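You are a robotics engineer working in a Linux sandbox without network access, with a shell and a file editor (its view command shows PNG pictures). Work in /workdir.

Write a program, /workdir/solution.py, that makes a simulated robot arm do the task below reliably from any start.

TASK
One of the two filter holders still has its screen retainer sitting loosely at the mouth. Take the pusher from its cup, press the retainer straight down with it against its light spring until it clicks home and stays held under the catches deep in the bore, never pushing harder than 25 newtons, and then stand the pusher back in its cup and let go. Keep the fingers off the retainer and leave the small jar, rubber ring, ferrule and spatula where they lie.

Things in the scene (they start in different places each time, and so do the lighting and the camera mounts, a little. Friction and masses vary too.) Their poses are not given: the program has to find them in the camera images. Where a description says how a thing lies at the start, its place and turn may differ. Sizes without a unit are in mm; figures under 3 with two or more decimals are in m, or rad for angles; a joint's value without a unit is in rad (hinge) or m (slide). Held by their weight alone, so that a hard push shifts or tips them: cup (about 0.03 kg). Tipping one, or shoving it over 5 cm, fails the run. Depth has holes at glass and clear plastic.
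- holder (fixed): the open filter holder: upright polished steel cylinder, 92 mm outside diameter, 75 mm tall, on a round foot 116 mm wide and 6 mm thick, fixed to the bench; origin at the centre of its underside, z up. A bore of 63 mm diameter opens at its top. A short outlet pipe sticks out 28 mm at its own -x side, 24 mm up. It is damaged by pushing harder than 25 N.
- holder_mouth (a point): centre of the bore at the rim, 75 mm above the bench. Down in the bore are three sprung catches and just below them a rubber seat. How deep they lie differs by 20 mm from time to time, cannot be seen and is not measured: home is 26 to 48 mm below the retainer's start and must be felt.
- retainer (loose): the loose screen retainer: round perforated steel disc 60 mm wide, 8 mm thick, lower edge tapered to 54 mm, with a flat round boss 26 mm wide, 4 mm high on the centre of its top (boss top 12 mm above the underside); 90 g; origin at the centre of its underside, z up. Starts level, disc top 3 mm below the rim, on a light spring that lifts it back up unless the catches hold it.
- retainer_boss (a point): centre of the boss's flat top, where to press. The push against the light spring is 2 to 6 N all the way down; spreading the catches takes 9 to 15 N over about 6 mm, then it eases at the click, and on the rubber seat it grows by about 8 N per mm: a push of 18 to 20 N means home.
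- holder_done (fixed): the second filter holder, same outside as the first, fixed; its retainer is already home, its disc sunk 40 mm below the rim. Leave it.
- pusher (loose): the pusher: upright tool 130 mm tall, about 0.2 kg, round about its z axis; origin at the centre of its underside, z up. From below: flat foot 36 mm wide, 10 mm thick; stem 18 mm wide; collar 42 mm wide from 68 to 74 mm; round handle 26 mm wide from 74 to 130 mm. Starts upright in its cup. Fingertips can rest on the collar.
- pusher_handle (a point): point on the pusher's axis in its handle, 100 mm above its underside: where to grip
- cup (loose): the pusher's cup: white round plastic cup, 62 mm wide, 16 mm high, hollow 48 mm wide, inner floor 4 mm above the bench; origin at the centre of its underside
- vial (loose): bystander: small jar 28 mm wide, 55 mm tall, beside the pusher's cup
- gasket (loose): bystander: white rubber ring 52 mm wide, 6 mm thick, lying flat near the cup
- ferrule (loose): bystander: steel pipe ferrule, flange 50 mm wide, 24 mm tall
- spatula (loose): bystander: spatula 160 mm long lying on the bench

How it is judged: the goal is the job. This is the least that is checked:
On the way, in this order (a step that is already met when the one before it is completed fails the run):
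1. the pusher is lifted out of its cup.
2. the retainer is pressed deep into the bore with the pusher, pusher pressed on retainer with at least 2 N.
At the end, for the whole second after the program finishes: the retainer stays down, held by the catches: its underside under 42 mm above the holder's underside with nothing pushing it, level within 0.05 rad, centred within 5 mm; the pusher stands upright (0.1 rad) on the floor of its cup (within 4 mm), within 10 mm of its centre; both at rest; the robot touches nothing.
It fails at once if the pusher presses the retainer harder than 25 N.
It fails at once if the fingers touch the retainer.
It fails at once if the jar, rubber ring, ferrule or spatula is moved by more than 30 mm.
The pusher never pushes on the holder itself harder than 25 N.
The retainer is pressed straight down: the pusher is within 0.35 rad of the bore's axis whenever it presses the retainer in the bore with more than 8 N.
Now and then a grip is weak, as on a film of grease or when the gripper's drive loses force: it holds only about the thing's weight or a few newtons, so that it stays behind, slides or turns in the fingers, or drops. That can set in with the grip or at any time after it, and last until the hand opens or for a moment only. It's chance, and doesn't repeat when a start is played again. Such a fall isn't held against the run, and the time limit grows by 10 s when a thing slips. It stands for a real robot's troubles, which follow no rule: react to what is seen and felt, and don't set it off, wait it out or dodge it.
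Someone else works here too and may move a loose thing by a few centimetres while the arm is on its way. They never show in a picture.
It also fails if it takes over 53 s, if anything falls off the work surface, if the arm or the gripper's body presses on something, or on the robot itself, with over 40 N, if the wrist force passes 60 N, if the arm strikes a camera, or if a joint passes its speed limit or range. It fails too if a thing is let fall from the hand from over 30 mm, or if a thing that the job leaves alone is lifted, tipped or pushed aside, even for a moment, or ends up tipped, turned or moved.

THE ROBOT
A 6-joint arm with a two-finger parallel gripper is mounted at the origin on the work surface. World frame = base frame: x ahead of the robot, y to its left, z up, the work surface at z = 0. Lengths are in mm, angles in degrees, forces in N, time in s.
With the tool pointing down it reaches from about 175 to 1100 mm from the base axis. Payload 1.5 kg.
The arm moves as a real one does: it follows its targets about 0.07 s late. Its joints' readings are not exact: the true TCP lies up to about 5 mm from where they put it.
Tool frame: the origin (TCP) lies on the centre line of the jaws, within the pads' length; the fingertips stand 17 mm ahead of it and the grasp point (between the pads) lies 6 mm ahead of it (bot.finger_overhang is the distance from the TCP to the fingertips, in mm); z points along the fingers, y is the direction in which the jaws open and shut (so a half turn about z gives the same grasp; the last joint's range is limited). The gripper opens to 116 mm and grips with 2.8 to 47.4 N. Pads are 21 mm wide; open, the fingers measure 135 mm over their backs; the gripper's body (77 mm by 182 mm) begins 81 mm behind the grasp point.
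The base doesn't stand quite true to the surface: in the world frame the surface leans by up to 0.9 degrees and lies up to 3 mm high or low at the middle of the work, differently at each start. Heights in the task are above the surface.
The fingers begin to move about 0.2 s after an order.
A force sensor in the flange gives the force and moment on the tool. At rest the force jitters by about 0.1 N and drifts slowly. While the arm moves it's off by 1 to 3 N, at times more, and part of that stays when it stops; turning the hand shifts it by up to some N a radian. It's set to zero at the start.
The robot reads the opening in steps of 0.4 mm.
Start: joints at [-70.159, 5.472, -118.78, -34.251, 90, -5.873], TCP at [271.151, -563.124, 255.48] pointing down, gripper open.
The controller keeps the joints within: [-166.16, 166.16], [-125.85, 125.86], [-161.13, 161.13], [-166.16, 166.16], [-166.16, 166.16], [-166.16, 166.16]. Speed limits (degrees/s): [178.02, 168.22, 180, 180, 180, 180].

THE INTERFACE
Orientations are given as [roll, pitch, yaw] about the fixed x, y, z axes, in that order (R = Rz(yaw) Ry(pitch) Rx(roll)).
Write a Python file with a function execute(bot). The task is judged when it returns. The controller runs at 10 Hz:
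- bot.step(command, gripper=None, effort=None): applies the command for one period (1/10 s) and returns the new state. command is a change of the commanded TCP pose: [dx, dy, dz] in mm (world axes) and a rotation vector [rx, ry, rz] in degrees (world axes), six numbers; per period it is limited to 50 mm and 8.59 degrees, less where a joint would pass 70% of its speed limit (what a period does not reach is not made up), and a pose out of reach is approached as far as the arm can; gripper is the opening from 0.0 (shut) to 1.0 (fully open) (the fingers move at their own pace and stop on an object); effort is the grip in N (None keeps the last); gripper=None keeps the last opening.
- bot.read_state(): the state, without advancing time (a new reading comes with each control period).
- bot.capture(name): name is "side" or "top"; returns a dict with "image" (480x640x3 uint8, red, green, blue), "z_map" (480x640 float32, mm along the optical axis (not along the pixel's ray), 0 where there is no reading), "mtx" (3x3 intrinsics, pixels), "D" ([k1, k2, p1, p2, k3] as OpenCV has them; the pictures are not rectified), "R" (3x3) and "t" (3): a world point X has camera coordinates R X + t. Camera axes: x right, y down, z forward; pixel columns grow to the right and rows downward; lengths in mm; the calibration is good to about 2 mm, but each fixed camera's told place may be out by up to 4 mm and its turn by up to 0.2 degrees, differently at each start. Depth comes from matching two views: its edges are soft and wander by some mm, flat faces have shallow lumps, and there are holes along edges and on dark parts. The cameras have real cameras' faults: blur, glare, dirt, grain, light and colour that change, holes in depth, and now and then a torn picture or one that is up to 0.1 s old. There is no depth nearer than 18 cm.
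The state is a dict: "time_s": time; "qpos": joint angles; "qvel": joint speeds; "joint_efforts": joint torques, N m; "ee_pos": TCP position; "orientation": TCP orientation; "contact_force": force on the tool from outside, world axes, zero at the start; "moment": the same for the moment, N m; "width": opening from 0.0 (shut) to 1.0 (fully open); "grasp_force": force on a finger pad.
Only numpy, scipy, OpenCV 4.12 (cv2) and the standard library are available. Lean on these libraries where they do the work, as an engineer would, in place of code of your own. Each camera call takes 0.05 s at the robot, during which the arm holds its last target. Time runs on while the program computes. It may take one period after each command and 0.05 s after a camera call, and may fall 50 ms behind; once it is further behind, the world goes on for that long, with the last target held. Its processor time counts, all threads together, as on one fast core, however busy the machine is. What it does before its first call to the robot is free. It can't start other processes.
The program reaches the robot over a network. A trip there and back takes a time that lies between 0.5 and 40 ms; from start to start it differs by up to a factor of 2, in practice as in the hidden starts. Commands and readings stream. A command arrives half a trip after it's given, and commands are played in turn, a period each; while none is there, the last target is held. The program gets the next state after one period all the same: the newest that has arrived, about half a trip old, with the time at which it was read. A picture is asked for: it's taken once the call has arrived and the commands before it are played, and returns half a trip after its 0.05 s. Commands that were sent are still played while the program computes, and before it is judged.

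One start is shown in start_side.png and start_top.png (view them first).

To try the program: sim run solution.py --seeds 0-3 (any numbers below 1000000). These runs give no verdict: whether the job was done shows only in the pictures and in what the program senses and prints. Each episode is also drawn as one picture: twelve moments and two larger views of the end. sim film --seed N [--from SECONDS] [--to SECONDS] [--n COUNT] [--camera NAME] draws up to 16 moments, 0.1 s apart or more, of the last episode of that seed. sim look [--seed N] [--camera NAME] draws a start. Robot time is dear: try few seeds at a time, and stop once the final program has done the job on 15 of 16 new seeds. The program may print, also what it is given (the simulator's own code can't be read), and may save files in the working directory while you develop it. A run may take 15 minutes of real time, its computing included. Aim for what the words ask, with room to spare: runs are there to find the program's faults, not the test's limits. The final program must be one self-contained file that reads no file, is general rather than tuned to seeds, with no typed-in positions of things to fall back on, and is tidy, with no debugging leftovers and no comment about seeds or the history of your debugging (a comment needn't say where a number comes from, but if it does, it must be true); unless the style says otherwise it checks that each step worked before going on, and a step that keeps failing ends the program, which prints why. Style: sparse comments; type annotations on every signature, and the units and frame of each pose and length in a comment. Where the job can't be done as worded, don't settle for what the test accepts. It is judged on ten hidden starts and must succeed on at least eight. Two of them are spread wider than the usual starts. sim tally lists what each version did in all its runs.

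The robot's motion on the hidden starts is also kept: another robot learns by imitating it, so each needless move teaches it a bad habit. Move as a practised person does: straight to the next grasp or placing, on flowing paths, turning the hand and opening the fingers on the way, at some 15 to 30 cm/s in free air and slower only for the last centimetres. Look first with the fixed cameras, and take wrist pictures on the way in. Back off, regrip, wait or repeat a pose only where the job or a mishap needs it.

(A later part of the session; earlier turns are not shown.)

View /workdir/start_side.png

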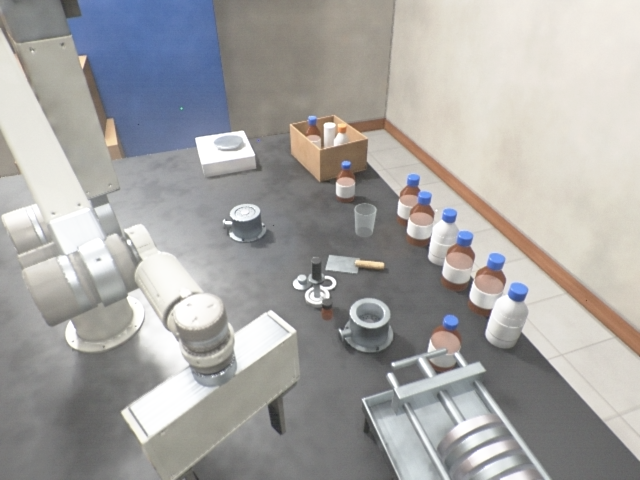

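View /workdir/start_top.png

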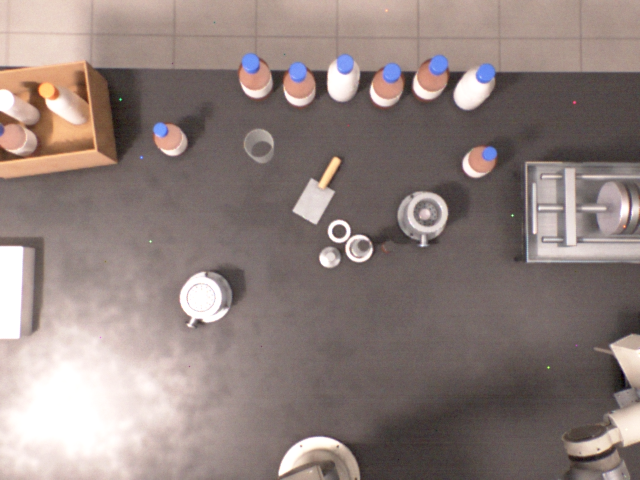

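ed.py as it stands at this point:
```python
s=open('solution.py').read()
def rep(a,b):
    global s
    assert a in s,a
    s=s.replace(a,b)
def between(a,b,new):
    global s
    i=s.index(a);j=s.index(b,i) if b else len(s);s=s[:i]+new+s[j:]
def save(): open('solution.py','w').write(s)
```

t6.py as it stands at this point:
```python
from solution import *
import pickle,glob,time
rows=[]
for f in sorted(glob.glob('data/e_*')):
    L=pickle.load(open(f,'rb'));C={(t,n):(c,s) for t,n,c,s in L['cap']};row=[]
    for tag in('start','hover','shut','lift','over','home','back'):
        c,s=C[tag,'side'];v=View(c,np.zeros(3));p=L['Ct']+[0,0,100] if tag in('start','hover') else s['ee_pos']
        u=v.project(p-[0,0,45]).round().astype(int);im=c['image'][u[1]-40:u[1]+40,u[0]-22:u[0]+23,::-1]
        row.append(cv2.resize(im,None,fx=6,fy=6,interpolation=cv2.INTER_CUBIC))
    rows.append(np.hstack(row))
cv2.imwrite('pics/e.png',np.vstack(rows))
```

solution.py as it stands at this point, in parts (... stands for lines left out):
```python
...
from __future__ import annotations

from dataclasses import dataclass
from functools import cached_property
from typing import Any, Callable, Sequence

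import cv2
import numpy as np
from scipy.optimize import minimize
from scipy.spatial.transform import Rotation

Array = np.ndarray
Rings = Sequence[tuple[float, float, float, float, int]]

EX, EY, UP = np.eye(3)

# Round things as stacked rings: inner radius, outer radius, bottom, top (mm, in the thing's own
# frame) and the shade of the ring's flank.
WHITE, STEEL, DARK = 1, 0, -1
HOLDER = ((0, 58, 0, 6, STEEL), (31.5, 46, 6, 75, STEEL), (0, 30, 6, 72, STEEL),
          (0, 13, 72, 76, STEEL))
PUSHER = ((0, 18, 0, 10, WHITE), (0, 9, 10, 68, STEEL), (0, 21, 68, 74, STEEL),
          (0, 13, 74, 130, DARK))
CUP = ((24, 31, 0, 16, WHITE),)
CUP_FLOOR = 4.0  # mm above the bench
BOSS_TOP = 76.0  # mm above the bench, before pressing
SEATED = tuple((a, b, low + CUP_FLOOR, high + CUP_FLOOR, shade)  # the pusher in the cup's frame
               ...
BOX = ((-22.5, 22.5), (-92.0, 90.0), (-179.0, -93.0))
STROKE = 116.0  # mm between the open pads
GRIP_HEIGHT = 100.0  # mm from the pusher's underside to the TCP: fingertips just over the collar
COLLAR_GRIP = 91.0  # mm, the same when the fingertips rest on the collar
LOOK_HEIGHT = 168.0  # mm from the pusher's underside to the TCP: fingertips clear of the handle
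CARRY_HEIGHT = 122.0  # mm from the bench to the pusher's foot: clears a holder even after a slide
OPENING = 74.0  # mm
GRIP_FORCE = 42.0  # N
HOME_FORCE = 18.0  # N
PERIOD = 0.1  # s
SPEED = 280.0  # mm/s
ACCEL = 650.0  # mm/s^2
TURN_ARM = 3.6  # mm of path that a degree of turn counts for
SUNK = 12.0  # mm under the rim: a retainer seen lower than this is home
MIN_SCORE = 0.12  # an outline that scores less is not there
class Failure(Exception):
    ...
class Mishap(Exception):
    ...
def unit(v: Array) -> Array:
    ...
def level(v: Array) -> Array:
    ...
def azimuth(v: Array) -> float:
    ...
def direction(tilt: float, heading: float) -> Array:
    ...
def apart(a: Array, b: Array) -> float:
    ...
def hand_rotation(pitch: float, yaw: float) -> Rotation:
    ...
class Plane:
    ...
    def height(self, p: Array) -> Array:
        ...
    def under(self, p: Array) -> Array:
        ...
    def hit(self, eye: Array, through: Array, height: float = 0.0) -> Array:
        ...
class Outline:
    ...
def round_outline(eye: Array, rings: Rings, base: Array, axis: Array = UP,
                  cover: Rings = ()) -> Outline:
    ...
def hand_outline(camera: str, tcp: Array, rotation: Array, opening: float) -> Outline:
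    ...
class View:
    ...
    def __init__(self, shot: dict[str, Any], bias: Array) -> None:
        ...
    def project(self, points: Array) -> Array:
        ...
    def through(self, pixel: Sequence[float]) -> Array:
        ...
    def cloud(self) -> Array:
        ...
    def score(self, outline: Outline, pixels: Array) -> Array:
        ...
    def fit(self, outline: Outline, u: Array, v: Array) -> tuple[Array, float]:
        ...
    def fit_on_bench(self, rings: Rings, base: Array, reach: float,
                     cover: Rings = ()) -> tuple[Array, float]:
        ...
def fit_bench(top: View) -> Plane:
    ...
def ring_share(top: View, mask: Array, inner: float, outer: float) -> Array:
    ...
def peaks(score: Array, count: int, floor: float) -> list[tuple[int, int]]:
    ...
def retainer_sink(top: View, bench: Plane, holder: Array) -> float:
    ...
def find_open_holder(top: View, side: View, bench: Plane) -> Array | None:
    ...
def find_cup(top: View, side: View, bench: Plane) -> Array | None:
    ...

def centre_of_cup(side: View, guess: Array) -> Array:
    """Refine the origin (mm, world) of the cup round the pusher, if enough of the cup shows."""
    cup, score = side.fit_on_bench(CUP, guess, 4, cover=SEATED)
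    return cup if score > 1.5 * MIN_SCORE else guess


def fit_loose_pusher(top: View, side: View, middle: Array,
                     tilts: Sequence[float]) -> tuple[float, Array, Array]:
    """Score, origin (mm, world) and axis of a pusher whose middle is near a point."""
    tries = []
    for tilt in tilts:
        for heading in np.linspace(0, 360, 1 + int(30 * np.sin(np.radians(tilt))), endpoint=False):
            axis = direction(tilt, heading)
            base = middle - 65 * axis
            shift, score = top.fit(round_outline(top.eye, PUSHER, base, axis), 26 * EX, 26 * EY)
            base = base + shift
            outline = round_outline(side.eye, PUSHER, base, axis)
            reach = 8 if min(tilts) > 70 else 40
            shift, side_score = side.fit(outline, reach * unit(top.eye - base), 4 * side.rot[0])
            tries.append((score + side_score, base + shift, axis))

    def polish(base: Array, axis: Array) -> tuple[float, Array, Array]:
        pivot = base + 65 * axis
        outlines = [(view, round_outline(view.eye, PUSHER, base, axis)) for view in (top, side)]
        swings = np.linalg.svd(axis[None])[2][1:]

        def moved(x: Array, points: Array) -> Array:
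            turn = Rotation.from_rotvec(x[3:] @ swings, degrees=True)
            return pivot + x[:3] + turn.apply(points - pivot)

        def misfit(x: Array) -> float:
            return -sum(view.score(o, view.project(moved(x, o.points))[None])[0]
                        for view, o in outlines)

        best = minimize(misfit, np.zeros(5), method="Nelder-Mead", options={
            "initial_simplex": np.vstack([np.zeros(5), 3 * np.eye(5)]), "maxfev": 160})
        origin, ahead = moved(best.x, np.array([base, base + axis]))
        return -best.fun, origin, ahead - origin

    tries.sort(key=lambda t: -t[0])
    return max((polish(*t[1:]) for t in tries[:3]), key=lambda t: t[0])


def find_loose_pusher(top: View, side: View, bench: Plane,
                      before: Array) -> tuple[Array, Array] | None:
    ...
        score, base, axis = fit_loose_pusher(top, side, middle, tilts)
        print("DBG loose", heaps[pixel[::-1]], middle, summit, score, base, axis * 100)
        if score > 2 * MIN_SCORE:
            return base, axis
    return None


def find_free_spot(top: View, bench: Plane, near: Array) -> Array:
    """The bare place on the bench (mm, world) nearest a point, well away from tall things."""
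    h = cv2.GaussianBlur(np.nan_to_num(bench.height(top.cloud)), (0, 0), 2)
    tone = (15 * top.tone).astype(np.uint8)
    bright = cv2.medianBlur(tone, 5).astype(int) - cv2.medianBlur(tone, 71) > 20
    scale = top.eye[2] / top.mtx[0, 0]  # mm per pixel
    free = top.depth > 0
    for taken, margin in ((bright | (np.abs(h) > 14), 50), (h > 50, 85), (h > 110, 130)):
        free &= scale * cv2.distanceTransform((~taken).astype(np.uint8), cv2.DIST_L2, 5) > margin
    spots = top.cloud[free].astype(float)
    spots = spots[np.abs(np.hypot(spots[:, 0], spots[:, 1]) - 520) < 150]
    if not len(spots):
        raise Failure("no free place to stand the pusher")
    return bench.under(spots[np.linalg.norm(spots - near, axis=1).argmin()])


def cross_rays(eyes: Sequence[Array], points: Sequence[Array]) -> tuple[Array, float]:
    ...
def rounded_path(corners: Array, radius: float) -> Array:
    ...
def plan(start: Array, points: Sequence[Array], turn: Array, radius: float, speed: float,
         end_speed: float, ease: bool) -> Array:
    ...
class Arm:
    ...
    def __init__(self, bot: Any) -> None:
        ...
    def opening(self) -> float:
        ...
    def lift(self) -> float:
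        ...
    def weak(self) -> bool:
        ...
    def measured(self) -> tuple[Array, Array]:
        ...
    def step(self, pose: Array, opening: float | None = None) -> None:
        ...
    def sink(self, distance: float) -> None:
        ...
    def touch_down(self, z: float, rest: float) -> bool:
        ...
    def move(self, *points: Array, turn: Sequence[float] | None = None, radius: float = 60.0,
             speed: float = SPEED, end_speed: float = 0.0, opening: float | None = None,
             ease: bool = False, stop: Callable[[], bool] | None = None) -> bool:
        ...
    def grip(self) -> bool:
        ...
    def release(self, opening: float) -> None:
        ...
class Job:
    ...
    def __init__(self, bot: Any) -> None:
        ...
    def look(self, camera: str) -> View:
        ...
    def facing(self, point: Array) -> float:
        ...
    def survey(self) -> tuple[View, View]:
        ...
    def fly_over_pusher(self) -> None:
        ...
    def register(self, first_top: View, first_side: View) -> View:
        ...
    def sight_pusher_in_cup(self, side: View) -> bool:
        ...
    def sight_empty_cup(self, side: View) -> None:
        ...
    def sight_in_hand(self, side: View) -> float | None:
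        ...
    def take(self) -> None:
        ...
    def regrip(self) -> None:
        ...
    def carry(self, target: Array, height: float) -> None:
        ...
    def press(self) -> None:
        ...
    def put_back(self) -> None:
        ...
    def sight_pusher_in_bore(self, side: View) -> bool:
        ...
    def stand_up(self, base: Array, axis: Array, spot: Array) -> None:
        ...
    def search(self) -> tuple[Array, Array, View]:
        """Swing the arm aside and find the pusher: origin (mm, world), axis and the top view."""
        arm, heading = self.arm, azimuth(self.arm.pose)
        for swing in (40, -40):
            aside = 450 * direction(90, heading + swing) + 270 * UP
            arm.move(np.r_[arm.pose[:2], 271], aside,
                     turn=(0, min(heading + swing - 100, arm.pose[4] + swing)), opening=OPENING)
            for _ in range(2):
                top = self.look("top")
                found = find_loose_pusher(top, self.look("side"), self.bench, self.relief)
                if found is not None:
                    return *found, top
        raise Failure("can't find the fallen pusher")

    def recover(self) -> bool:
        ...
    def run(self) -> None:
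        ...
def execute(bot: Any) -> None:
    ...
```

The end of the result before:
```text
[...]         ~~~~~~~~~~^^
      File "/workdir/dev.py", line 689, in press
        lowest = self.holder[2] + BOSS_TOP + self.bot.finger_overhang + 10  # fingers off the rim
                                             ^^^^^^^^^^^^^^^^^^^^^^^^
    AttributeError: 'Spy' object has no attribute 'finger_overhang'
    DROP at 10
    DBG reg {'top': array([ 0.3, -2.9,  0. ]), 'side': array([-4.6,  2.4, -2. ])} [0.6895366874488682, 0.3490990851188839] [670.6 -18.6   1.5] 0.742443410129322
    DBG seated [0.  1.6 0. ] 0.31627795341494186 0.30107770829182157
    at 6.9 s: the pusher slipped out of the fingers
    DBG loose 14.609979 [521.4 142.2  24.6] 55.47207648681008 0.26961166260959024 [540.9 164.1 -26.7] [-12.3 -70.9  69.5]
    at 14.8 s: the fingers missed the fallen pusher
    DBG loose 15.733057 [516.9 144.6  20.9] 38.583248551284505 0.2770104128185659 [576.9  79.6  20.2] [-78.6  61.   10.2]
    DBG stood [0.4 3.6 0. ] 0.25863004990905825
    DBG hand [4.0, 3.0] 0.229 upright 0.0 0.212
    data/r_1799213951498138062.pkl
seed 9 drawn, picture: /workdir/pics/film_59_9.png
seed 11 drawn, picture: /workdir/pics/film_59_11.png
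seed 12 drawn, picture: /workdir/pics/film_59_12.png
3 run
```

```bash
cd /workdir; sed -i "s/s.b = bot;/s.b = bot; s.finger_overhang = bot.finger_overhang;/" wrap.txt
cat > t10.py <<'E'
from solution import *
import solution,pickle,sys
np.set_printoptions(precision=1,suppress=True,linewidth=200)
rows=[]
for f in sys.argv[1:]:
    C=pickle.load(open(f,'rb'))['cap']
    class B:
        i=0;finger_overhang=17
        def read_state(s): return C[max(s.i-1,0)][2]
        def capture(s,n):
            while C[s.i][0]!=n: s.i+=1
            s.i+=1;return C[s.i-1][1]
    j=Job(B());j.register(*j.survey())
    for i in range(j.bot.i,len(C)-1):
        if C[i][0]=='top' and C[i][2]['ee_pos'][2]>255:
            T=View(C[i][1],j.bias['top']);S=View(C[i+1][1],j.bias['side']);got=[];o=solution.fit_loose_pusher
            solution.fit_loose_pusher=lambda *a:(got.append(o(*a)),got[-1])[1]
            find_loose_pusher(T,S,j.bench,j.relief);solution.fit_loose_pusher=o
            if not got: print('none');continue
            sc,b,ax=got[0];row=[]
            for v,c in((T,C[i][1]),(S,C[i+1][1])):
                ol=round_outline(v.eye,PUSHER,b,ax);px=v.project(ol.points);u=v.project(b+65*ax).round()
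                im=cv2.resize(cv2.getRectSubPix(cv2.undistort(c['image'],v.mtx,np.array(c['D']))[...,::-1].copy(),(81,81),tuple(u)),None,fx=4,fy=4,interpolation=cv2.INTER_CUBIC)
                for p in (px-u+40.5)*4-.5: cv2.circle(im,tuple(np.round(p).astype(int)),0,(0,0,255),-1)
                k=cv2.applyColorMap(np.clip(np.nan_to_num(j.bench.height(v.cloud)+10)*255/80,0,255).astype(np.uint8),cv2.COLORMAP_TURBO);k[v.depth==0]=0
                row+=[im,cv2.resize(cv2.getRectSubPix(k,(81,81),tuple(u)),None,fx=4,fy=4,interpolation=0)]
            rows.append(np.hstack(row))
cv2.imwrite('pics/e.png',np.vstack(rows[:8]))
E
python3 t10.py data/r_1799213948594220154.pkl data/r_1799213951498138062.pkl data/r_1799213940565764812.pkl
```

View /workdir/pics/e.png

View /workdir/pics/film_59_9.png

```text
DBG reg {'top': array([ 5.9, -1.3,  0. ]), 'side': array([-3.9,  0.8, -1.6])} [0.5395741657249142, 0.2828468377173354] [479.9  51.4  -0.5] 2.1401358392205694
DBG loose 15.992752 [642.8  52.   19.9] 35.02917609818169 0.19038355567770296 [612.9  -7.9  14.9] [63.  77.5  5.1]
DBG loose 12.381354 [636.1  44.5  20. ] 35.26842320359571 0.27421155520945895 [601.4   2.3  15.8] [61.5 78.5  6.9]
DBG reg {'top': array([ 0.3, -2.9,  0. ]), 'side': array([-4.6,  2.4, -2. ])} [0.6895366874488682, 0.3490990851188839] [670.6 -18.6   1.5] 0.742443410129322
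DBG loose 14.609979 [521.4 142.2  24.6] 55.47207648681008 0.26961166260959024 [540.9 164.1 -26.7] [-12.3 -70.9  69.5]
DBG loose 15.733057 [516.9 144.6  20.9] 38.583248551284505 0.2770104128185659 [576.9  79.6  20.2] [-78.6  61.   10.2]
DBG reg {'top': array([-3.6, -3.5,  0. ]), 'side': array([ 0.8, -0.2, -2. ])} [0.530062821537052, 0.2485738486367373] [529.6 -40.1   0.1] 1.5972296413641949
DBG loose 8.789655 [431.4 100.1  20.7] 27.352060474915742 0.1246051774312484 [485.6  39.2  32.6] [-76.4  64.5   3.6]
DBG loose 4.726059 [ 722.  -540.3   51.9] 119.60927280720823 0.12256161306139515 [ 721.  -488.8  -14.6] [-32.9 -31.9  88.9]
DBG loose 9.030299 [431.4 100.1  20.7] 26.060219373987554 0.13428414496307145 [485.3  39.5  38.2] [-75.9  65.1  -1.9]
DBG loose 8.077107 [426.8 102.4  20.7] 27.91553847994439 0.10799376363824952 [486.8  41.5  30.2] [-77.6  63.    2.9]
DBG loose 9.575666 [426.7 107.1  20.7] 27.043043036727493 0.10632158360355592 [486.3  38.5  36.4] [-75.8  65.1   4.7]
```

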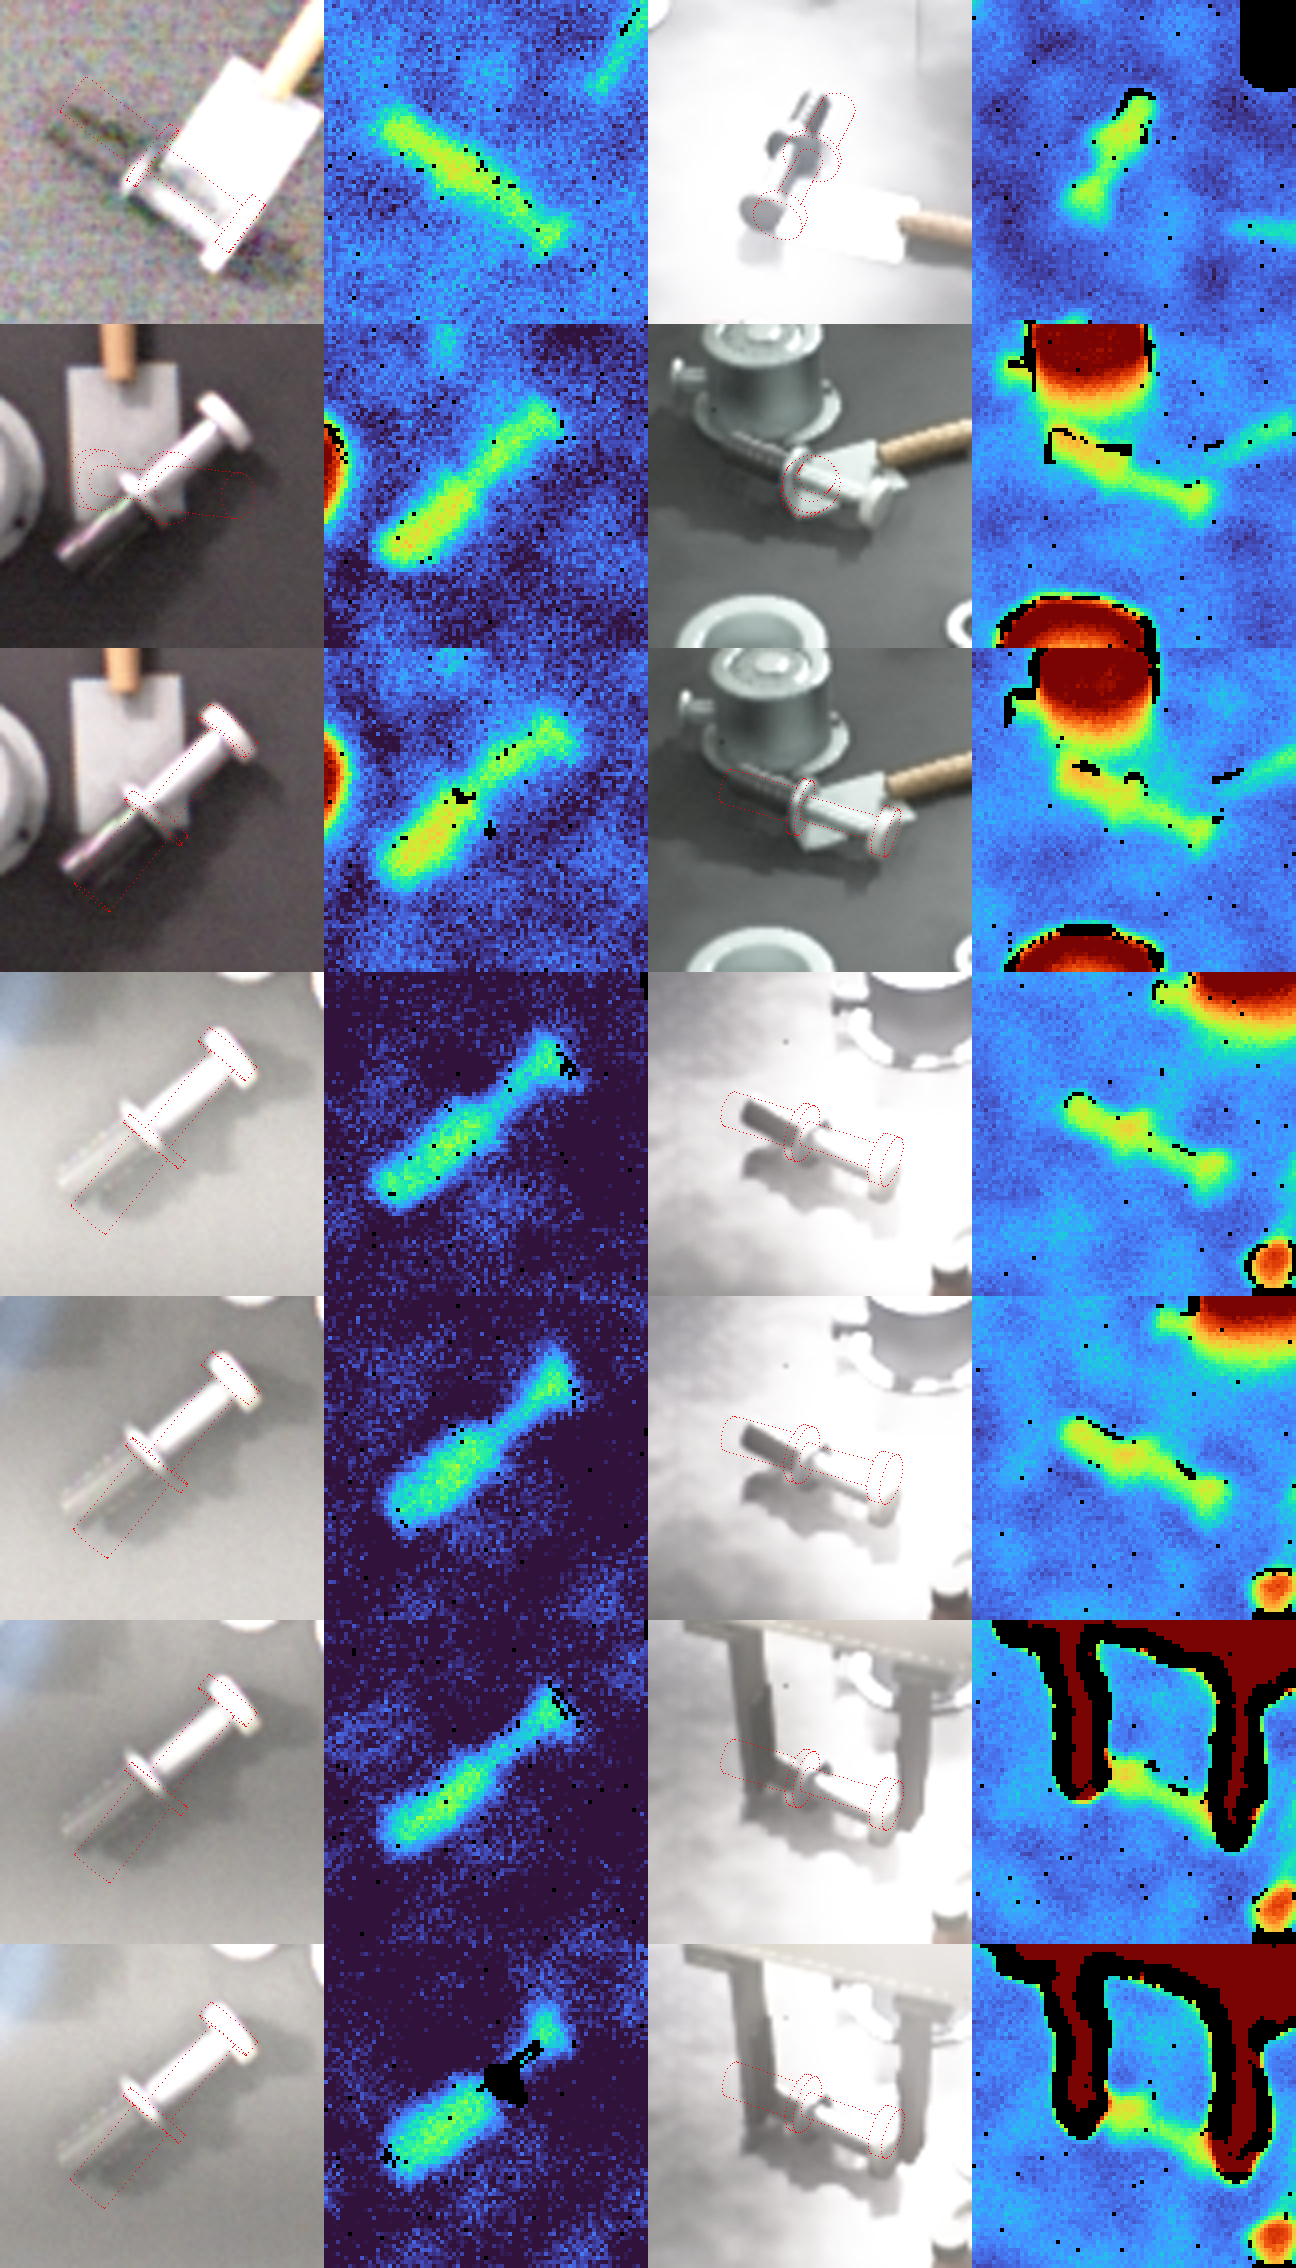

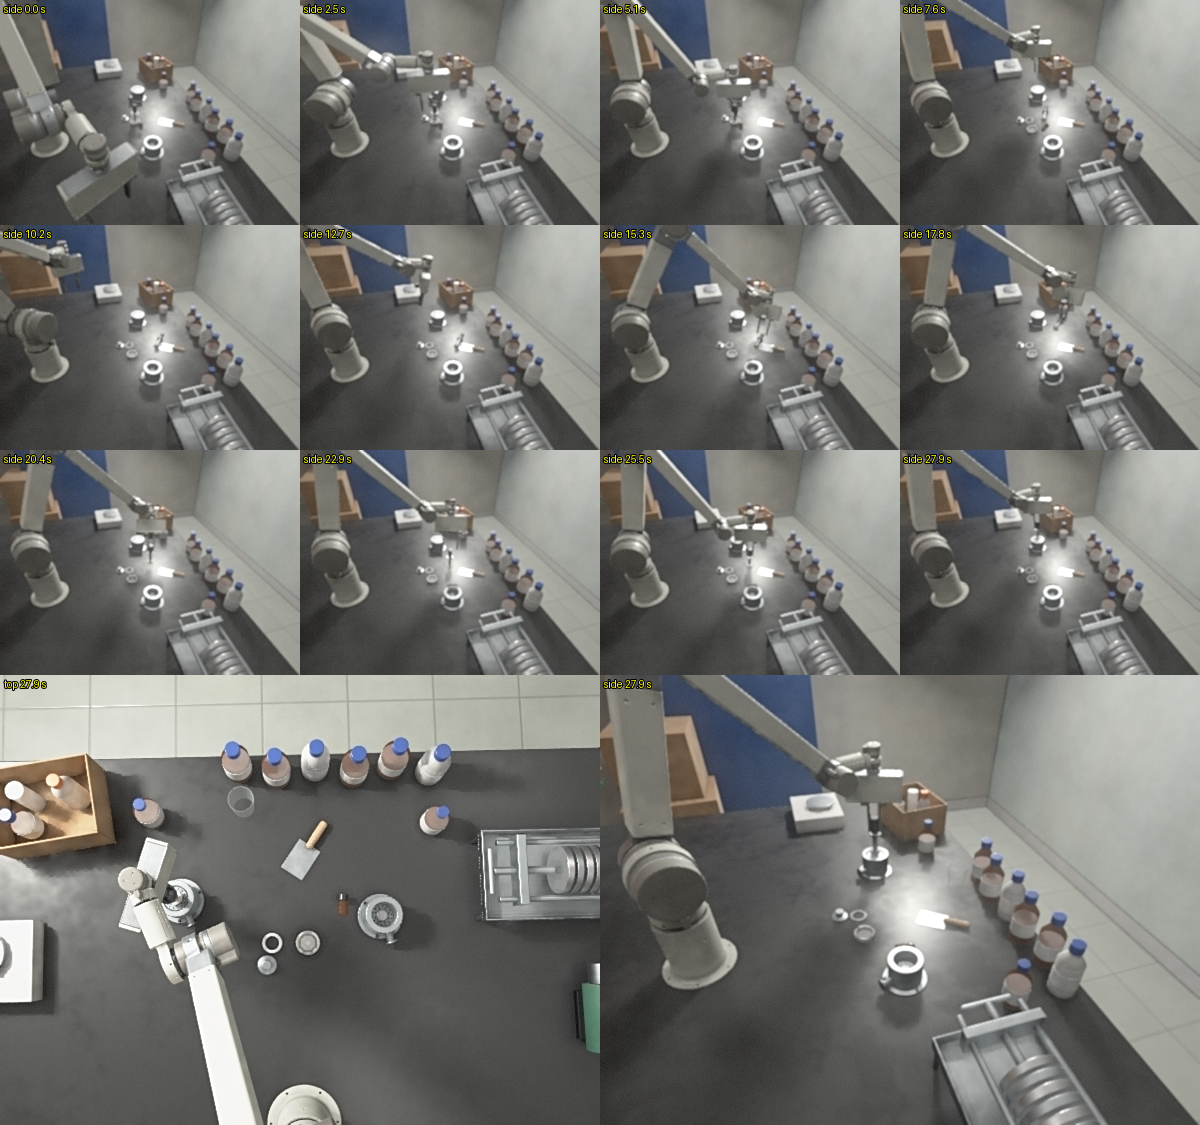

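```bash
cd /workdir; python3 - <<'E'
from ed import *
rep("from scipy.optimize import minimize\n","")
between("def fit_loose_pusher","def find_free_spot",'''def fit_lying(top: View, bench: Plane, heap: Array, h: Array) -> Pose | None:
    """The pusher's pose from a long low heap (mask) in the top camera's heights h (mm)."""
    points = top.cloud[heap].astype(float)
    centre = bench.under(points.mean(axis=0))
    along = np.r_[np.linalg.eigh(np.cov(points[:, :2].T, aweights=h[heap]))[1][:, 1], 0]
    s = (points - centre) @ along
    low, high = np.percentile(s, [1, 99])
    if not 95 < high - low < 165:
        return None
    s -= (low + high) / 2
    centre += (low + high) / 2 * along
    if top.tone[heap][s > 20].mean() > top.tone[heap][s < -20].mean():  # the handle is dark
        along, s = -along, -s
    # Height of the axis at the foot and at the handle: the least it can be, or more if propped.
    foot = max(18.0, np.percentile(h[heap][s < -40], 80) - 18)
    handle = max(22.5, np.percentile(h[heap][s > 25], 80) - 15)
    axis = unit(100 * along + (handle - foot) * UP)
    return centre + (foot + 60 * axis[2]) * UP - 65 * axis, axis


def fit_steep(top: View, side: View, summit: Array) -> Pose | None:
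    """The pose of a standing or leaning pusher whose top is near summit (mm, world)."""
    best, best_merit = None, 2 * MIN_SCORE
    for tilt in (0, 12, 24, 36, 48):
        for heading in np.linspace(0, 360, 1 + tilt // 2, endpoint=False):
            axis = direction(tilt, heading)
            base = summit - 128 * axis
            outline = round_outline(side.eye, PUSHER, base, axis)
            shift, score = side.fit(outline, 10 * level(side.rot[0]), 16 * UP)
            base = base + shift
            merit = 2 * score + top.fit(round_outline(top.eye, PUSHER, base, axis),
                                        4 * EX, 4 * EY)[1] / 2 - (0.03 if tilt else 0)
            if merit > best_merit:
                best, best_merit = (base, axis), merit
    print("DBG steep", summit, best, best_merit)
    return best


def find_loose_pusher(top: View, side: View, bench: Plane, before: Array) -> Pose | None:
    """The pusher's pose, sought where the top camera's heights have risen above `before`."""
    h = fit_bench(top).height(top.cloud)
    arm = cv2.dilate((np.fmax(h, before) > 235).astype(np.uint8), np.ones((21, 21))) > 0
    tall = cv2.dilate(np.nan_to_num(before), np.ones((7, 7)))
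    risen = (np.nan_to_num(h) - np.where(tall > 35, tall, np.nan_to_num(before)) > 11) & (h > 11)
    risen &= ~arm & (np.hypot(top.cloud[..., 0], top.cloud[..., 1]) < 850)
    solid = cv2.morphologyEx(risen.astype(np.uint8), cv2.MORPH_OPEN, np.ones((3, 3)))
    solid = cv2.morphologyEx(solid, cv2.MORPH_CLOSE, np.ones((11, 11)))
    _, labels, stats, _ = cv2.connectedComponentsWithStats(solid)
    areas = stats[1:, cv2.CC_STAT_AREA]
    for i in np.argsort(-areas)[:3]:
        heap = (labels == i + 1) & risen
        if areas[i] < 70:
            break
        summit = np.percentile(h[heap], 95)
        pose = fit_lying(top, bench, heap, h) if summit < 110 else None
        if pose is None and summit > 85:
            pose = fit_steep(top, side, top.cloud[heap & (h > summit - 10)].mean(axis=0))
        print("DBG loose", areas[i], summit, pose and (pose[0], 100 * pose[1]))
        if pose is not None:
            return pose
    return None


''')
rep("Rings = Seq","Pose = tuple[Array, Array]  # the pusher's origin (mm, world) and unit axis (world)\nRings = Seq")
between("            for _ in range(2):\n                top = self.look","        raise Failure(\"can't find the fallen",'''            last = None
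            for _ in range(12):
                top = self.look("top")
                found = find_loose_pusher(top, self.look("side"), self.bench, self.relief)
                if found is None and last is None:
                    break
                if found and last and all(apart(found[0] + k * found[1], last[0] + k * last[1]) < 7
                                          for k in (50, 100)):
                    return *found, top
                last = found
                for _ in range(3):  # it may still be rolling
                    arm.step(arm.pose)
''')
save()
E
sed -i 's/solution.fit_loose_pusher=lambda.*$/got=[find_loose_pusher(T,S,j.bench,j.relief)];got=[(0,*g) for g in got if g]/; /;solution.fit_loose_pusher=o/d; s/;o=solution.fit_loose_pusher//' t10.py
python3 t10.py data/r_1799213948594220154.pkl data/r_1799213951498138062.pkl data/r_1799213940565764812.pkl
```

View /workdir/pics/e.png

```text
DBG reg {'top': array([ 5.9, -1.3,  0. ]), 'side': array([-3.9,  0.8, -1.6])} [0.5395741657249142, 0.2828468377173354] [479.9  51.4  -0.5] 2.1401358392205694
DBG loose 519 33.00785361090345 (array([604.5,  -2.4,  15.6]), array([58.6, 80.9,  4.5]))
DBG reg {'top': array([ 0.3, -2.9,  0. ]), 'side': array([-4.6,  2.4, -2. ])} [0.6895366874488682, 0.3490990851188839] [670.6 -18.6   1.5] 0.742443410129322
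DBG loose 573 40.560244927956404 (array([578.4,  81.4,  16.9]), array([-70.4,  70.9,   4.9]))
DBG loose 652 41.271431297655155 (array([575.7,  80.1,  16.9]), array([-67.7,  73.3,   6.1]))
DBG reg {'top': array([-3.6, -3.5,  0. ]), 'side': array([ 0.8, -0.2, -2. ])} [0.530062821537052, 0.2485738486367373] [529.6 -40.1   0.1] 1.5972296413641949
DBG loose 627 35.29080058042899 (array([483.2,  40.4,  16.6]), array([-64.1,  76.6,   4.5]))
DBG loose 604 35.06326840332231 (array([486.7,  35.2,  16.6]), array([-64.6,  76.2,   4.5]))
DBG loose 494 36.93290615001473 (array([480.8,  40.5,  16.6]), array([-63.4,  77.2,   4.5]))
DBG loose 398 35.51757201443385 None
DBG loose 76 32.44889514694981 None
none
```

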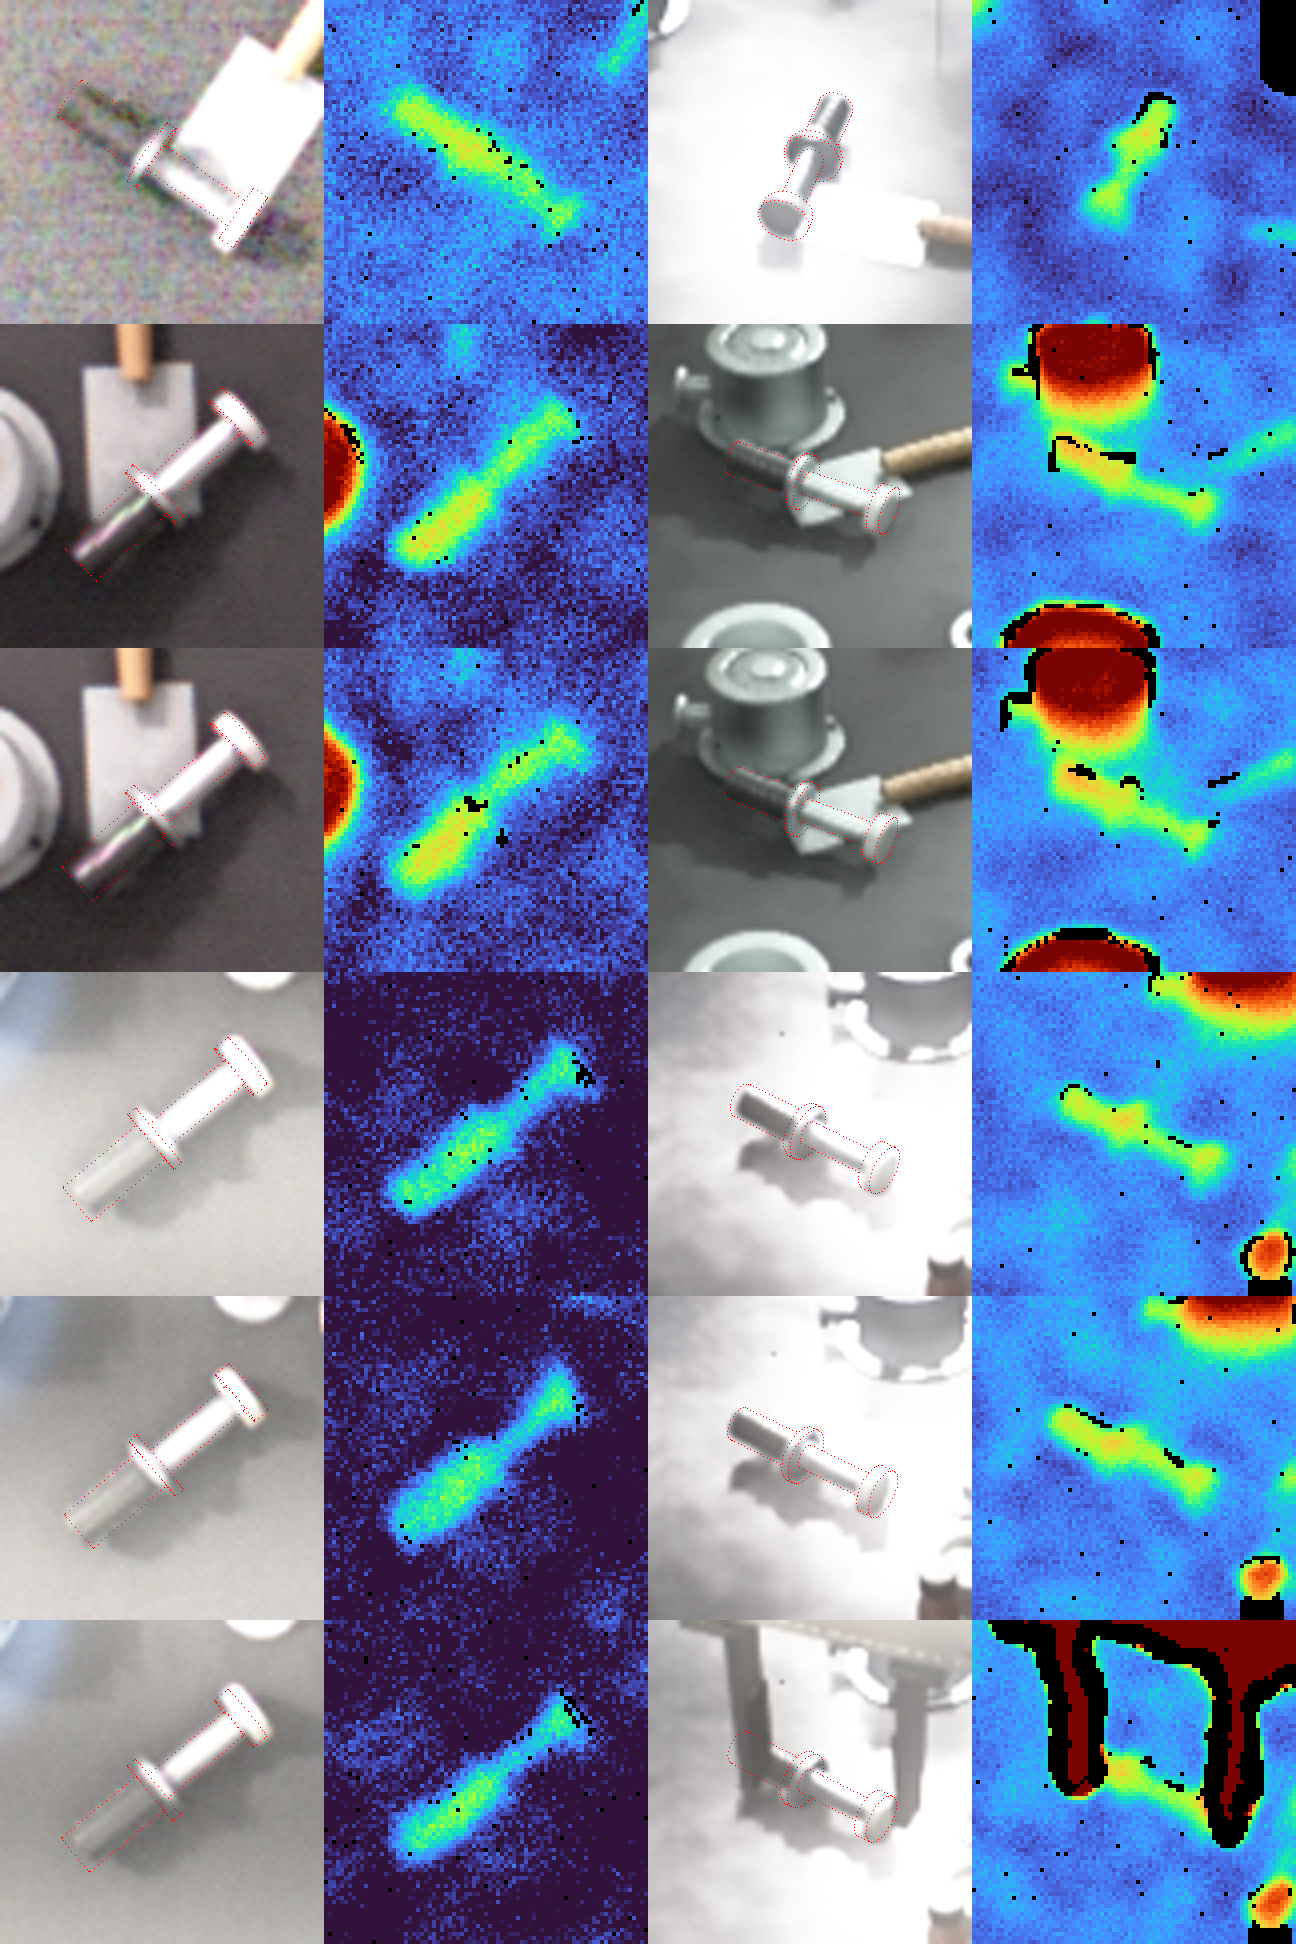

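```bash
cd /workdir; python3 - <<'E'
from ed import *
rep("            for _ in range(12):\n","            for i in range(12):\n")
rep("if found is None and last is None:","if found is None and last is None and i > 1:")
rep("last = found\n","last = found or last\n")
save()
E
cat > drop.txt <<'E'

_step = Spy.step
def step(s, c, g=None, e=None):
    # test rig: let the tool go once during a carry
    if not hasattr(s, 'n'): s.n = -1; s.cnt = 0; s.phase = 0
    import inspect
    names = [f.function for f in inspect.stack(0)[:8]]
    if s.n < 0 and WHERE in names:
        s.cnt += 1
        if (K > 0 and s.cnt >= K) or (K < 0 and 'carry' not in names): s.n = 0; print('DROP', s.b.read_state()['time_s'], s.b.read_state()['ee_pos'])
    if s.n >= 0:
        s.n += 1
        if s.n <= 2: g = 0.29
        elif s.n == 3: g = 0.0
    return _step(s, c, g, e)
Spy.step = step
E
t(){ (cat solution.py wrap.txt drop.txt; echo "WHERE='$1';K=$2") > dev$3.py; sim run dev$3.py --seeds $3 | grep -v 'DBG reg'; }
t press 16 13; t put_back 15 14; t put_back 4 15;  t press 20 16
```

```text
seed 13: ran (37.14 s, 0.58 s of it while the program computed)
  peaks (forces smoothed over 0.04 s; joint_speed as a share of its limit): {'wrist_N': 16.78, 'joint_speed': 0.55}
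  printed:
    DBG seated [0.8 0.4 0. ] 0.26474520276306013 0.2692393514740749
    DROP 6.2667 [488.8   8.3 228.7]
    at 6.9 s: the pusher slipped out of the fingers
    DBG loose 675 37.55556809407821 (array([489.1, 163.6,  18.3]), array([35.1, 93.5,  4.5]))
    DBG loose 627 38.60105838421129 (array([489.3, 162.3,  18.3]), array([33.9, 94. ,  4.5]))
    DBG stood [ 0.  -0.8  0. ] 0.3334182685701995
    DBG hand [2.0, 1.5] 0.139 upright 0.0 0.137
    DBG press 34.422034046105125 18.201397257628877 True 18.201397257628877
    DBG sink 21.560308848141815
    DBG hand [0.0, 3.0] 0.196 upright 3.0 0.196
    DBG cup [0.  0.4 0. ] 0.3438876804704847 [0.  0.4 0. ] 0.3438876804704847
    DBG floor -1.404800000000023 100.0
    DBG seated [ 0.  -1.6  0. ] 0.25840783907161224 0.2693383345852506
    DBG end [-0.2 -2.6  4. ]
    done: the retainer is home and the pusher stands in its cup
    data/r_1799214074236308561.pkl
seed 13 drawn, picture: /workdir/pics/film_60_13.png
1 run
seed 14: ran (45.01 s, 0.81 s of it while the program computed)
  peaks (forces smoothed over 0.04 s; joint_speed as a share of its limit): {'wrist_N': 16.84, 'joint_speed': 0.61}
  printed:
    DBG seated [0.8 0.4 0. ] 0.25395839081805777 0.23266782004870953
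    DBG hand [2.0, 1.5] 0.206 upright 0.0 0.2
    DBG press 49.02522180990508 18.568249787902527 True 18.568249787902527
    DROP 13.0167 [517.3 198.8 223.6]
    at 13.6 s: the pusher slipped out of the fingers
    DBG seated [ 8.8 -1.2  0. ] 0.07889589952356035 -0.053191491620341515
    DBG seated [ 9.2 -1.2  0. ] 0.07707481479902074 -0.04815866483022365
    DBG seated [ 9.2 -1.2  0. ] 0.0738820970212146 -0.050646762913379516
    DBG loose 554 35.78850476839561 (array([414.8, -36.9,  15.5]), array([-83.9,  54.2,   4.5]))
    DBG loose 542 37.231554258882326 (array([415.8, -37.7,  15.5]), array([-84.2,  53.8,   4.5]))
    at 21.4 s: the fingers missed the fallen pusher
    DBG loose 533 34.93154644491287 (array([417.7, -30.6,  15.5]), array([-87.6,  48. ,   4.5]))
    DBG loose 658 36.01510981135997 (array([420.7, -30.7,  15.6]), array([-87.9,  47.5,   4.5]))
    at 28.8 s: the fingers missed the fallen pusher
    DBG loose 566 34.616981281166424 (array([418.1, -32.7,  15.5]), array([-86.3,  50.3,   4.5]))
    DBG loose 544 36.39625732523162 (array([416.4, -33.7,  15.5]), array([-85.8,  51.2,   4.5]))
    at 36.3 s: the fingers missed the fallen pusher
    DBG loose 544 35.48700219379022 (array([417.9, -32.6,  15.5]), array([-86.9,  49.3,   4.5]))
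    DBG loose 563 36.9366657598596 (array([418.1, -34.2,  15.6]), array([-85.4,  51.8,   4.5]))
    at 43.7 s: the fingers missed the fallen pusher
    stopped: too many mishaps
    data/r_1799214122508010247.pkl
seed 14 drawn, picture: /workdir/pics/film_61_14.png
1 run
seed 15: ran (36.14 s, 0.59 s of it while the program computed)
  peaks (forces smoothed over 0.04 s; joint_speed as a share of its limit): {'wrist_N': 25.83, 'joint_speed': 0.68}
  printed:
    DBG seated [ 0.8 -1.2  0. ] 0.28041376832270176 0.24791608992135009
    DBG hand [8.0, 3.0] 0.198 upright 1.5 0.189
    DBG press 32.92778871215003 18.444004957342184 True 18.444004957342184
    DROP 11.3417 [ 653.3 -215.8  139.6]
    at 11.9 s: the pusher slipped out of the fingers
    DBG bore [-12.9   4.3  -6.8] -0.0059417030569566985
    DBG loose 605 93.92339506881216 (array([ 620. , -203.5,   75.1]), array([-85. ,  17.3, -49.7]))
    DBG loose 740 94.29185046804373 (array([ 616. , -205.1,   73.9]), array([-85.2,  18.8, -48.9]))
    DBG stood [ 5.2 12.8  0. ] 0.3614616106375783
    DBG sink 19.260299111150474
    DBG hand [0.0, 0.0] 0.183 upright 0.0 0.183
    DBG cup [1.6 0.4 0. ] 0.39185701777879683 [1.6 0.4 0. ] 0.39185701777879683
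    DBG floor -2.3048000000000286 100.0
    DBG seated [ 0.8 -0.4  0. ] 0.3018218414780942 0.24983278688545396
    DBG end [ 0.8 -0.2  4. ]
    done: the retainer is home and the pusher stands in its cup
    data/r_1799214156284061326.pkl
seed 15 drawn, picture: /workdir/pics/film_62_15.png
1 run
seed 16: ran (35.36 s, 0.56 s of it while the program computed)
  peaks (forces smoothed over 0.04 s; joint_speed as a share of its limit): {'wrist_N': 16.17, 'joint_speed': 0.44}
  printed:
    DBG seated [0.8 0.4 0. ] 0.35524592069775834 0.30866145119440824
    DROP 6.6417 [484.3 106.9 227.3]
    at 7.2 s: the pusher slipped out of the fingers
    DBG bore [  2.7  -0.8 -14.4] 0.00422168572766806
    DBG loose 558 33.15182378704771 (array([410.1, 102.3,  19. ]), array([ 60.8, -79.2,   4.5]))
    DBG loose 535 35.451262518109935 (array([409.3, 103.2,  19. ]), array([ 58.8, -80.8,   4.5]))
    DBG stood [0.4 2.  0. ] 0.3327278667096401
    DBG hand [2.0, 0.0] 0.161 upright -1.5 0.16
    DBG press 36.02020152902375 18.170055920445215 True 18.170055920445215
    DBG sink 25.267373941364895
    DBG hand [0.0, 0.0] 0.181 upright 0.0 0.181
    DBG cup [1.2 0.8 0. ] 0.4764755898089006 [1.2 0.8 0. ] 0.4764755898089006
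    DBG floor -1.404800000000023 100.0
    DBG seated [ 1.6 -0.4  0. ] 0.34431209030426735 0.28661403117990286
    DBG end [ 1.8 -0.4  4. ]
    done: the retainer is home and the pusher stands in its cup
    data/r_1799214187008563892.pkl
seed 16 drawn, picture: /workdir/pics/film_63_16.png
1 run
```

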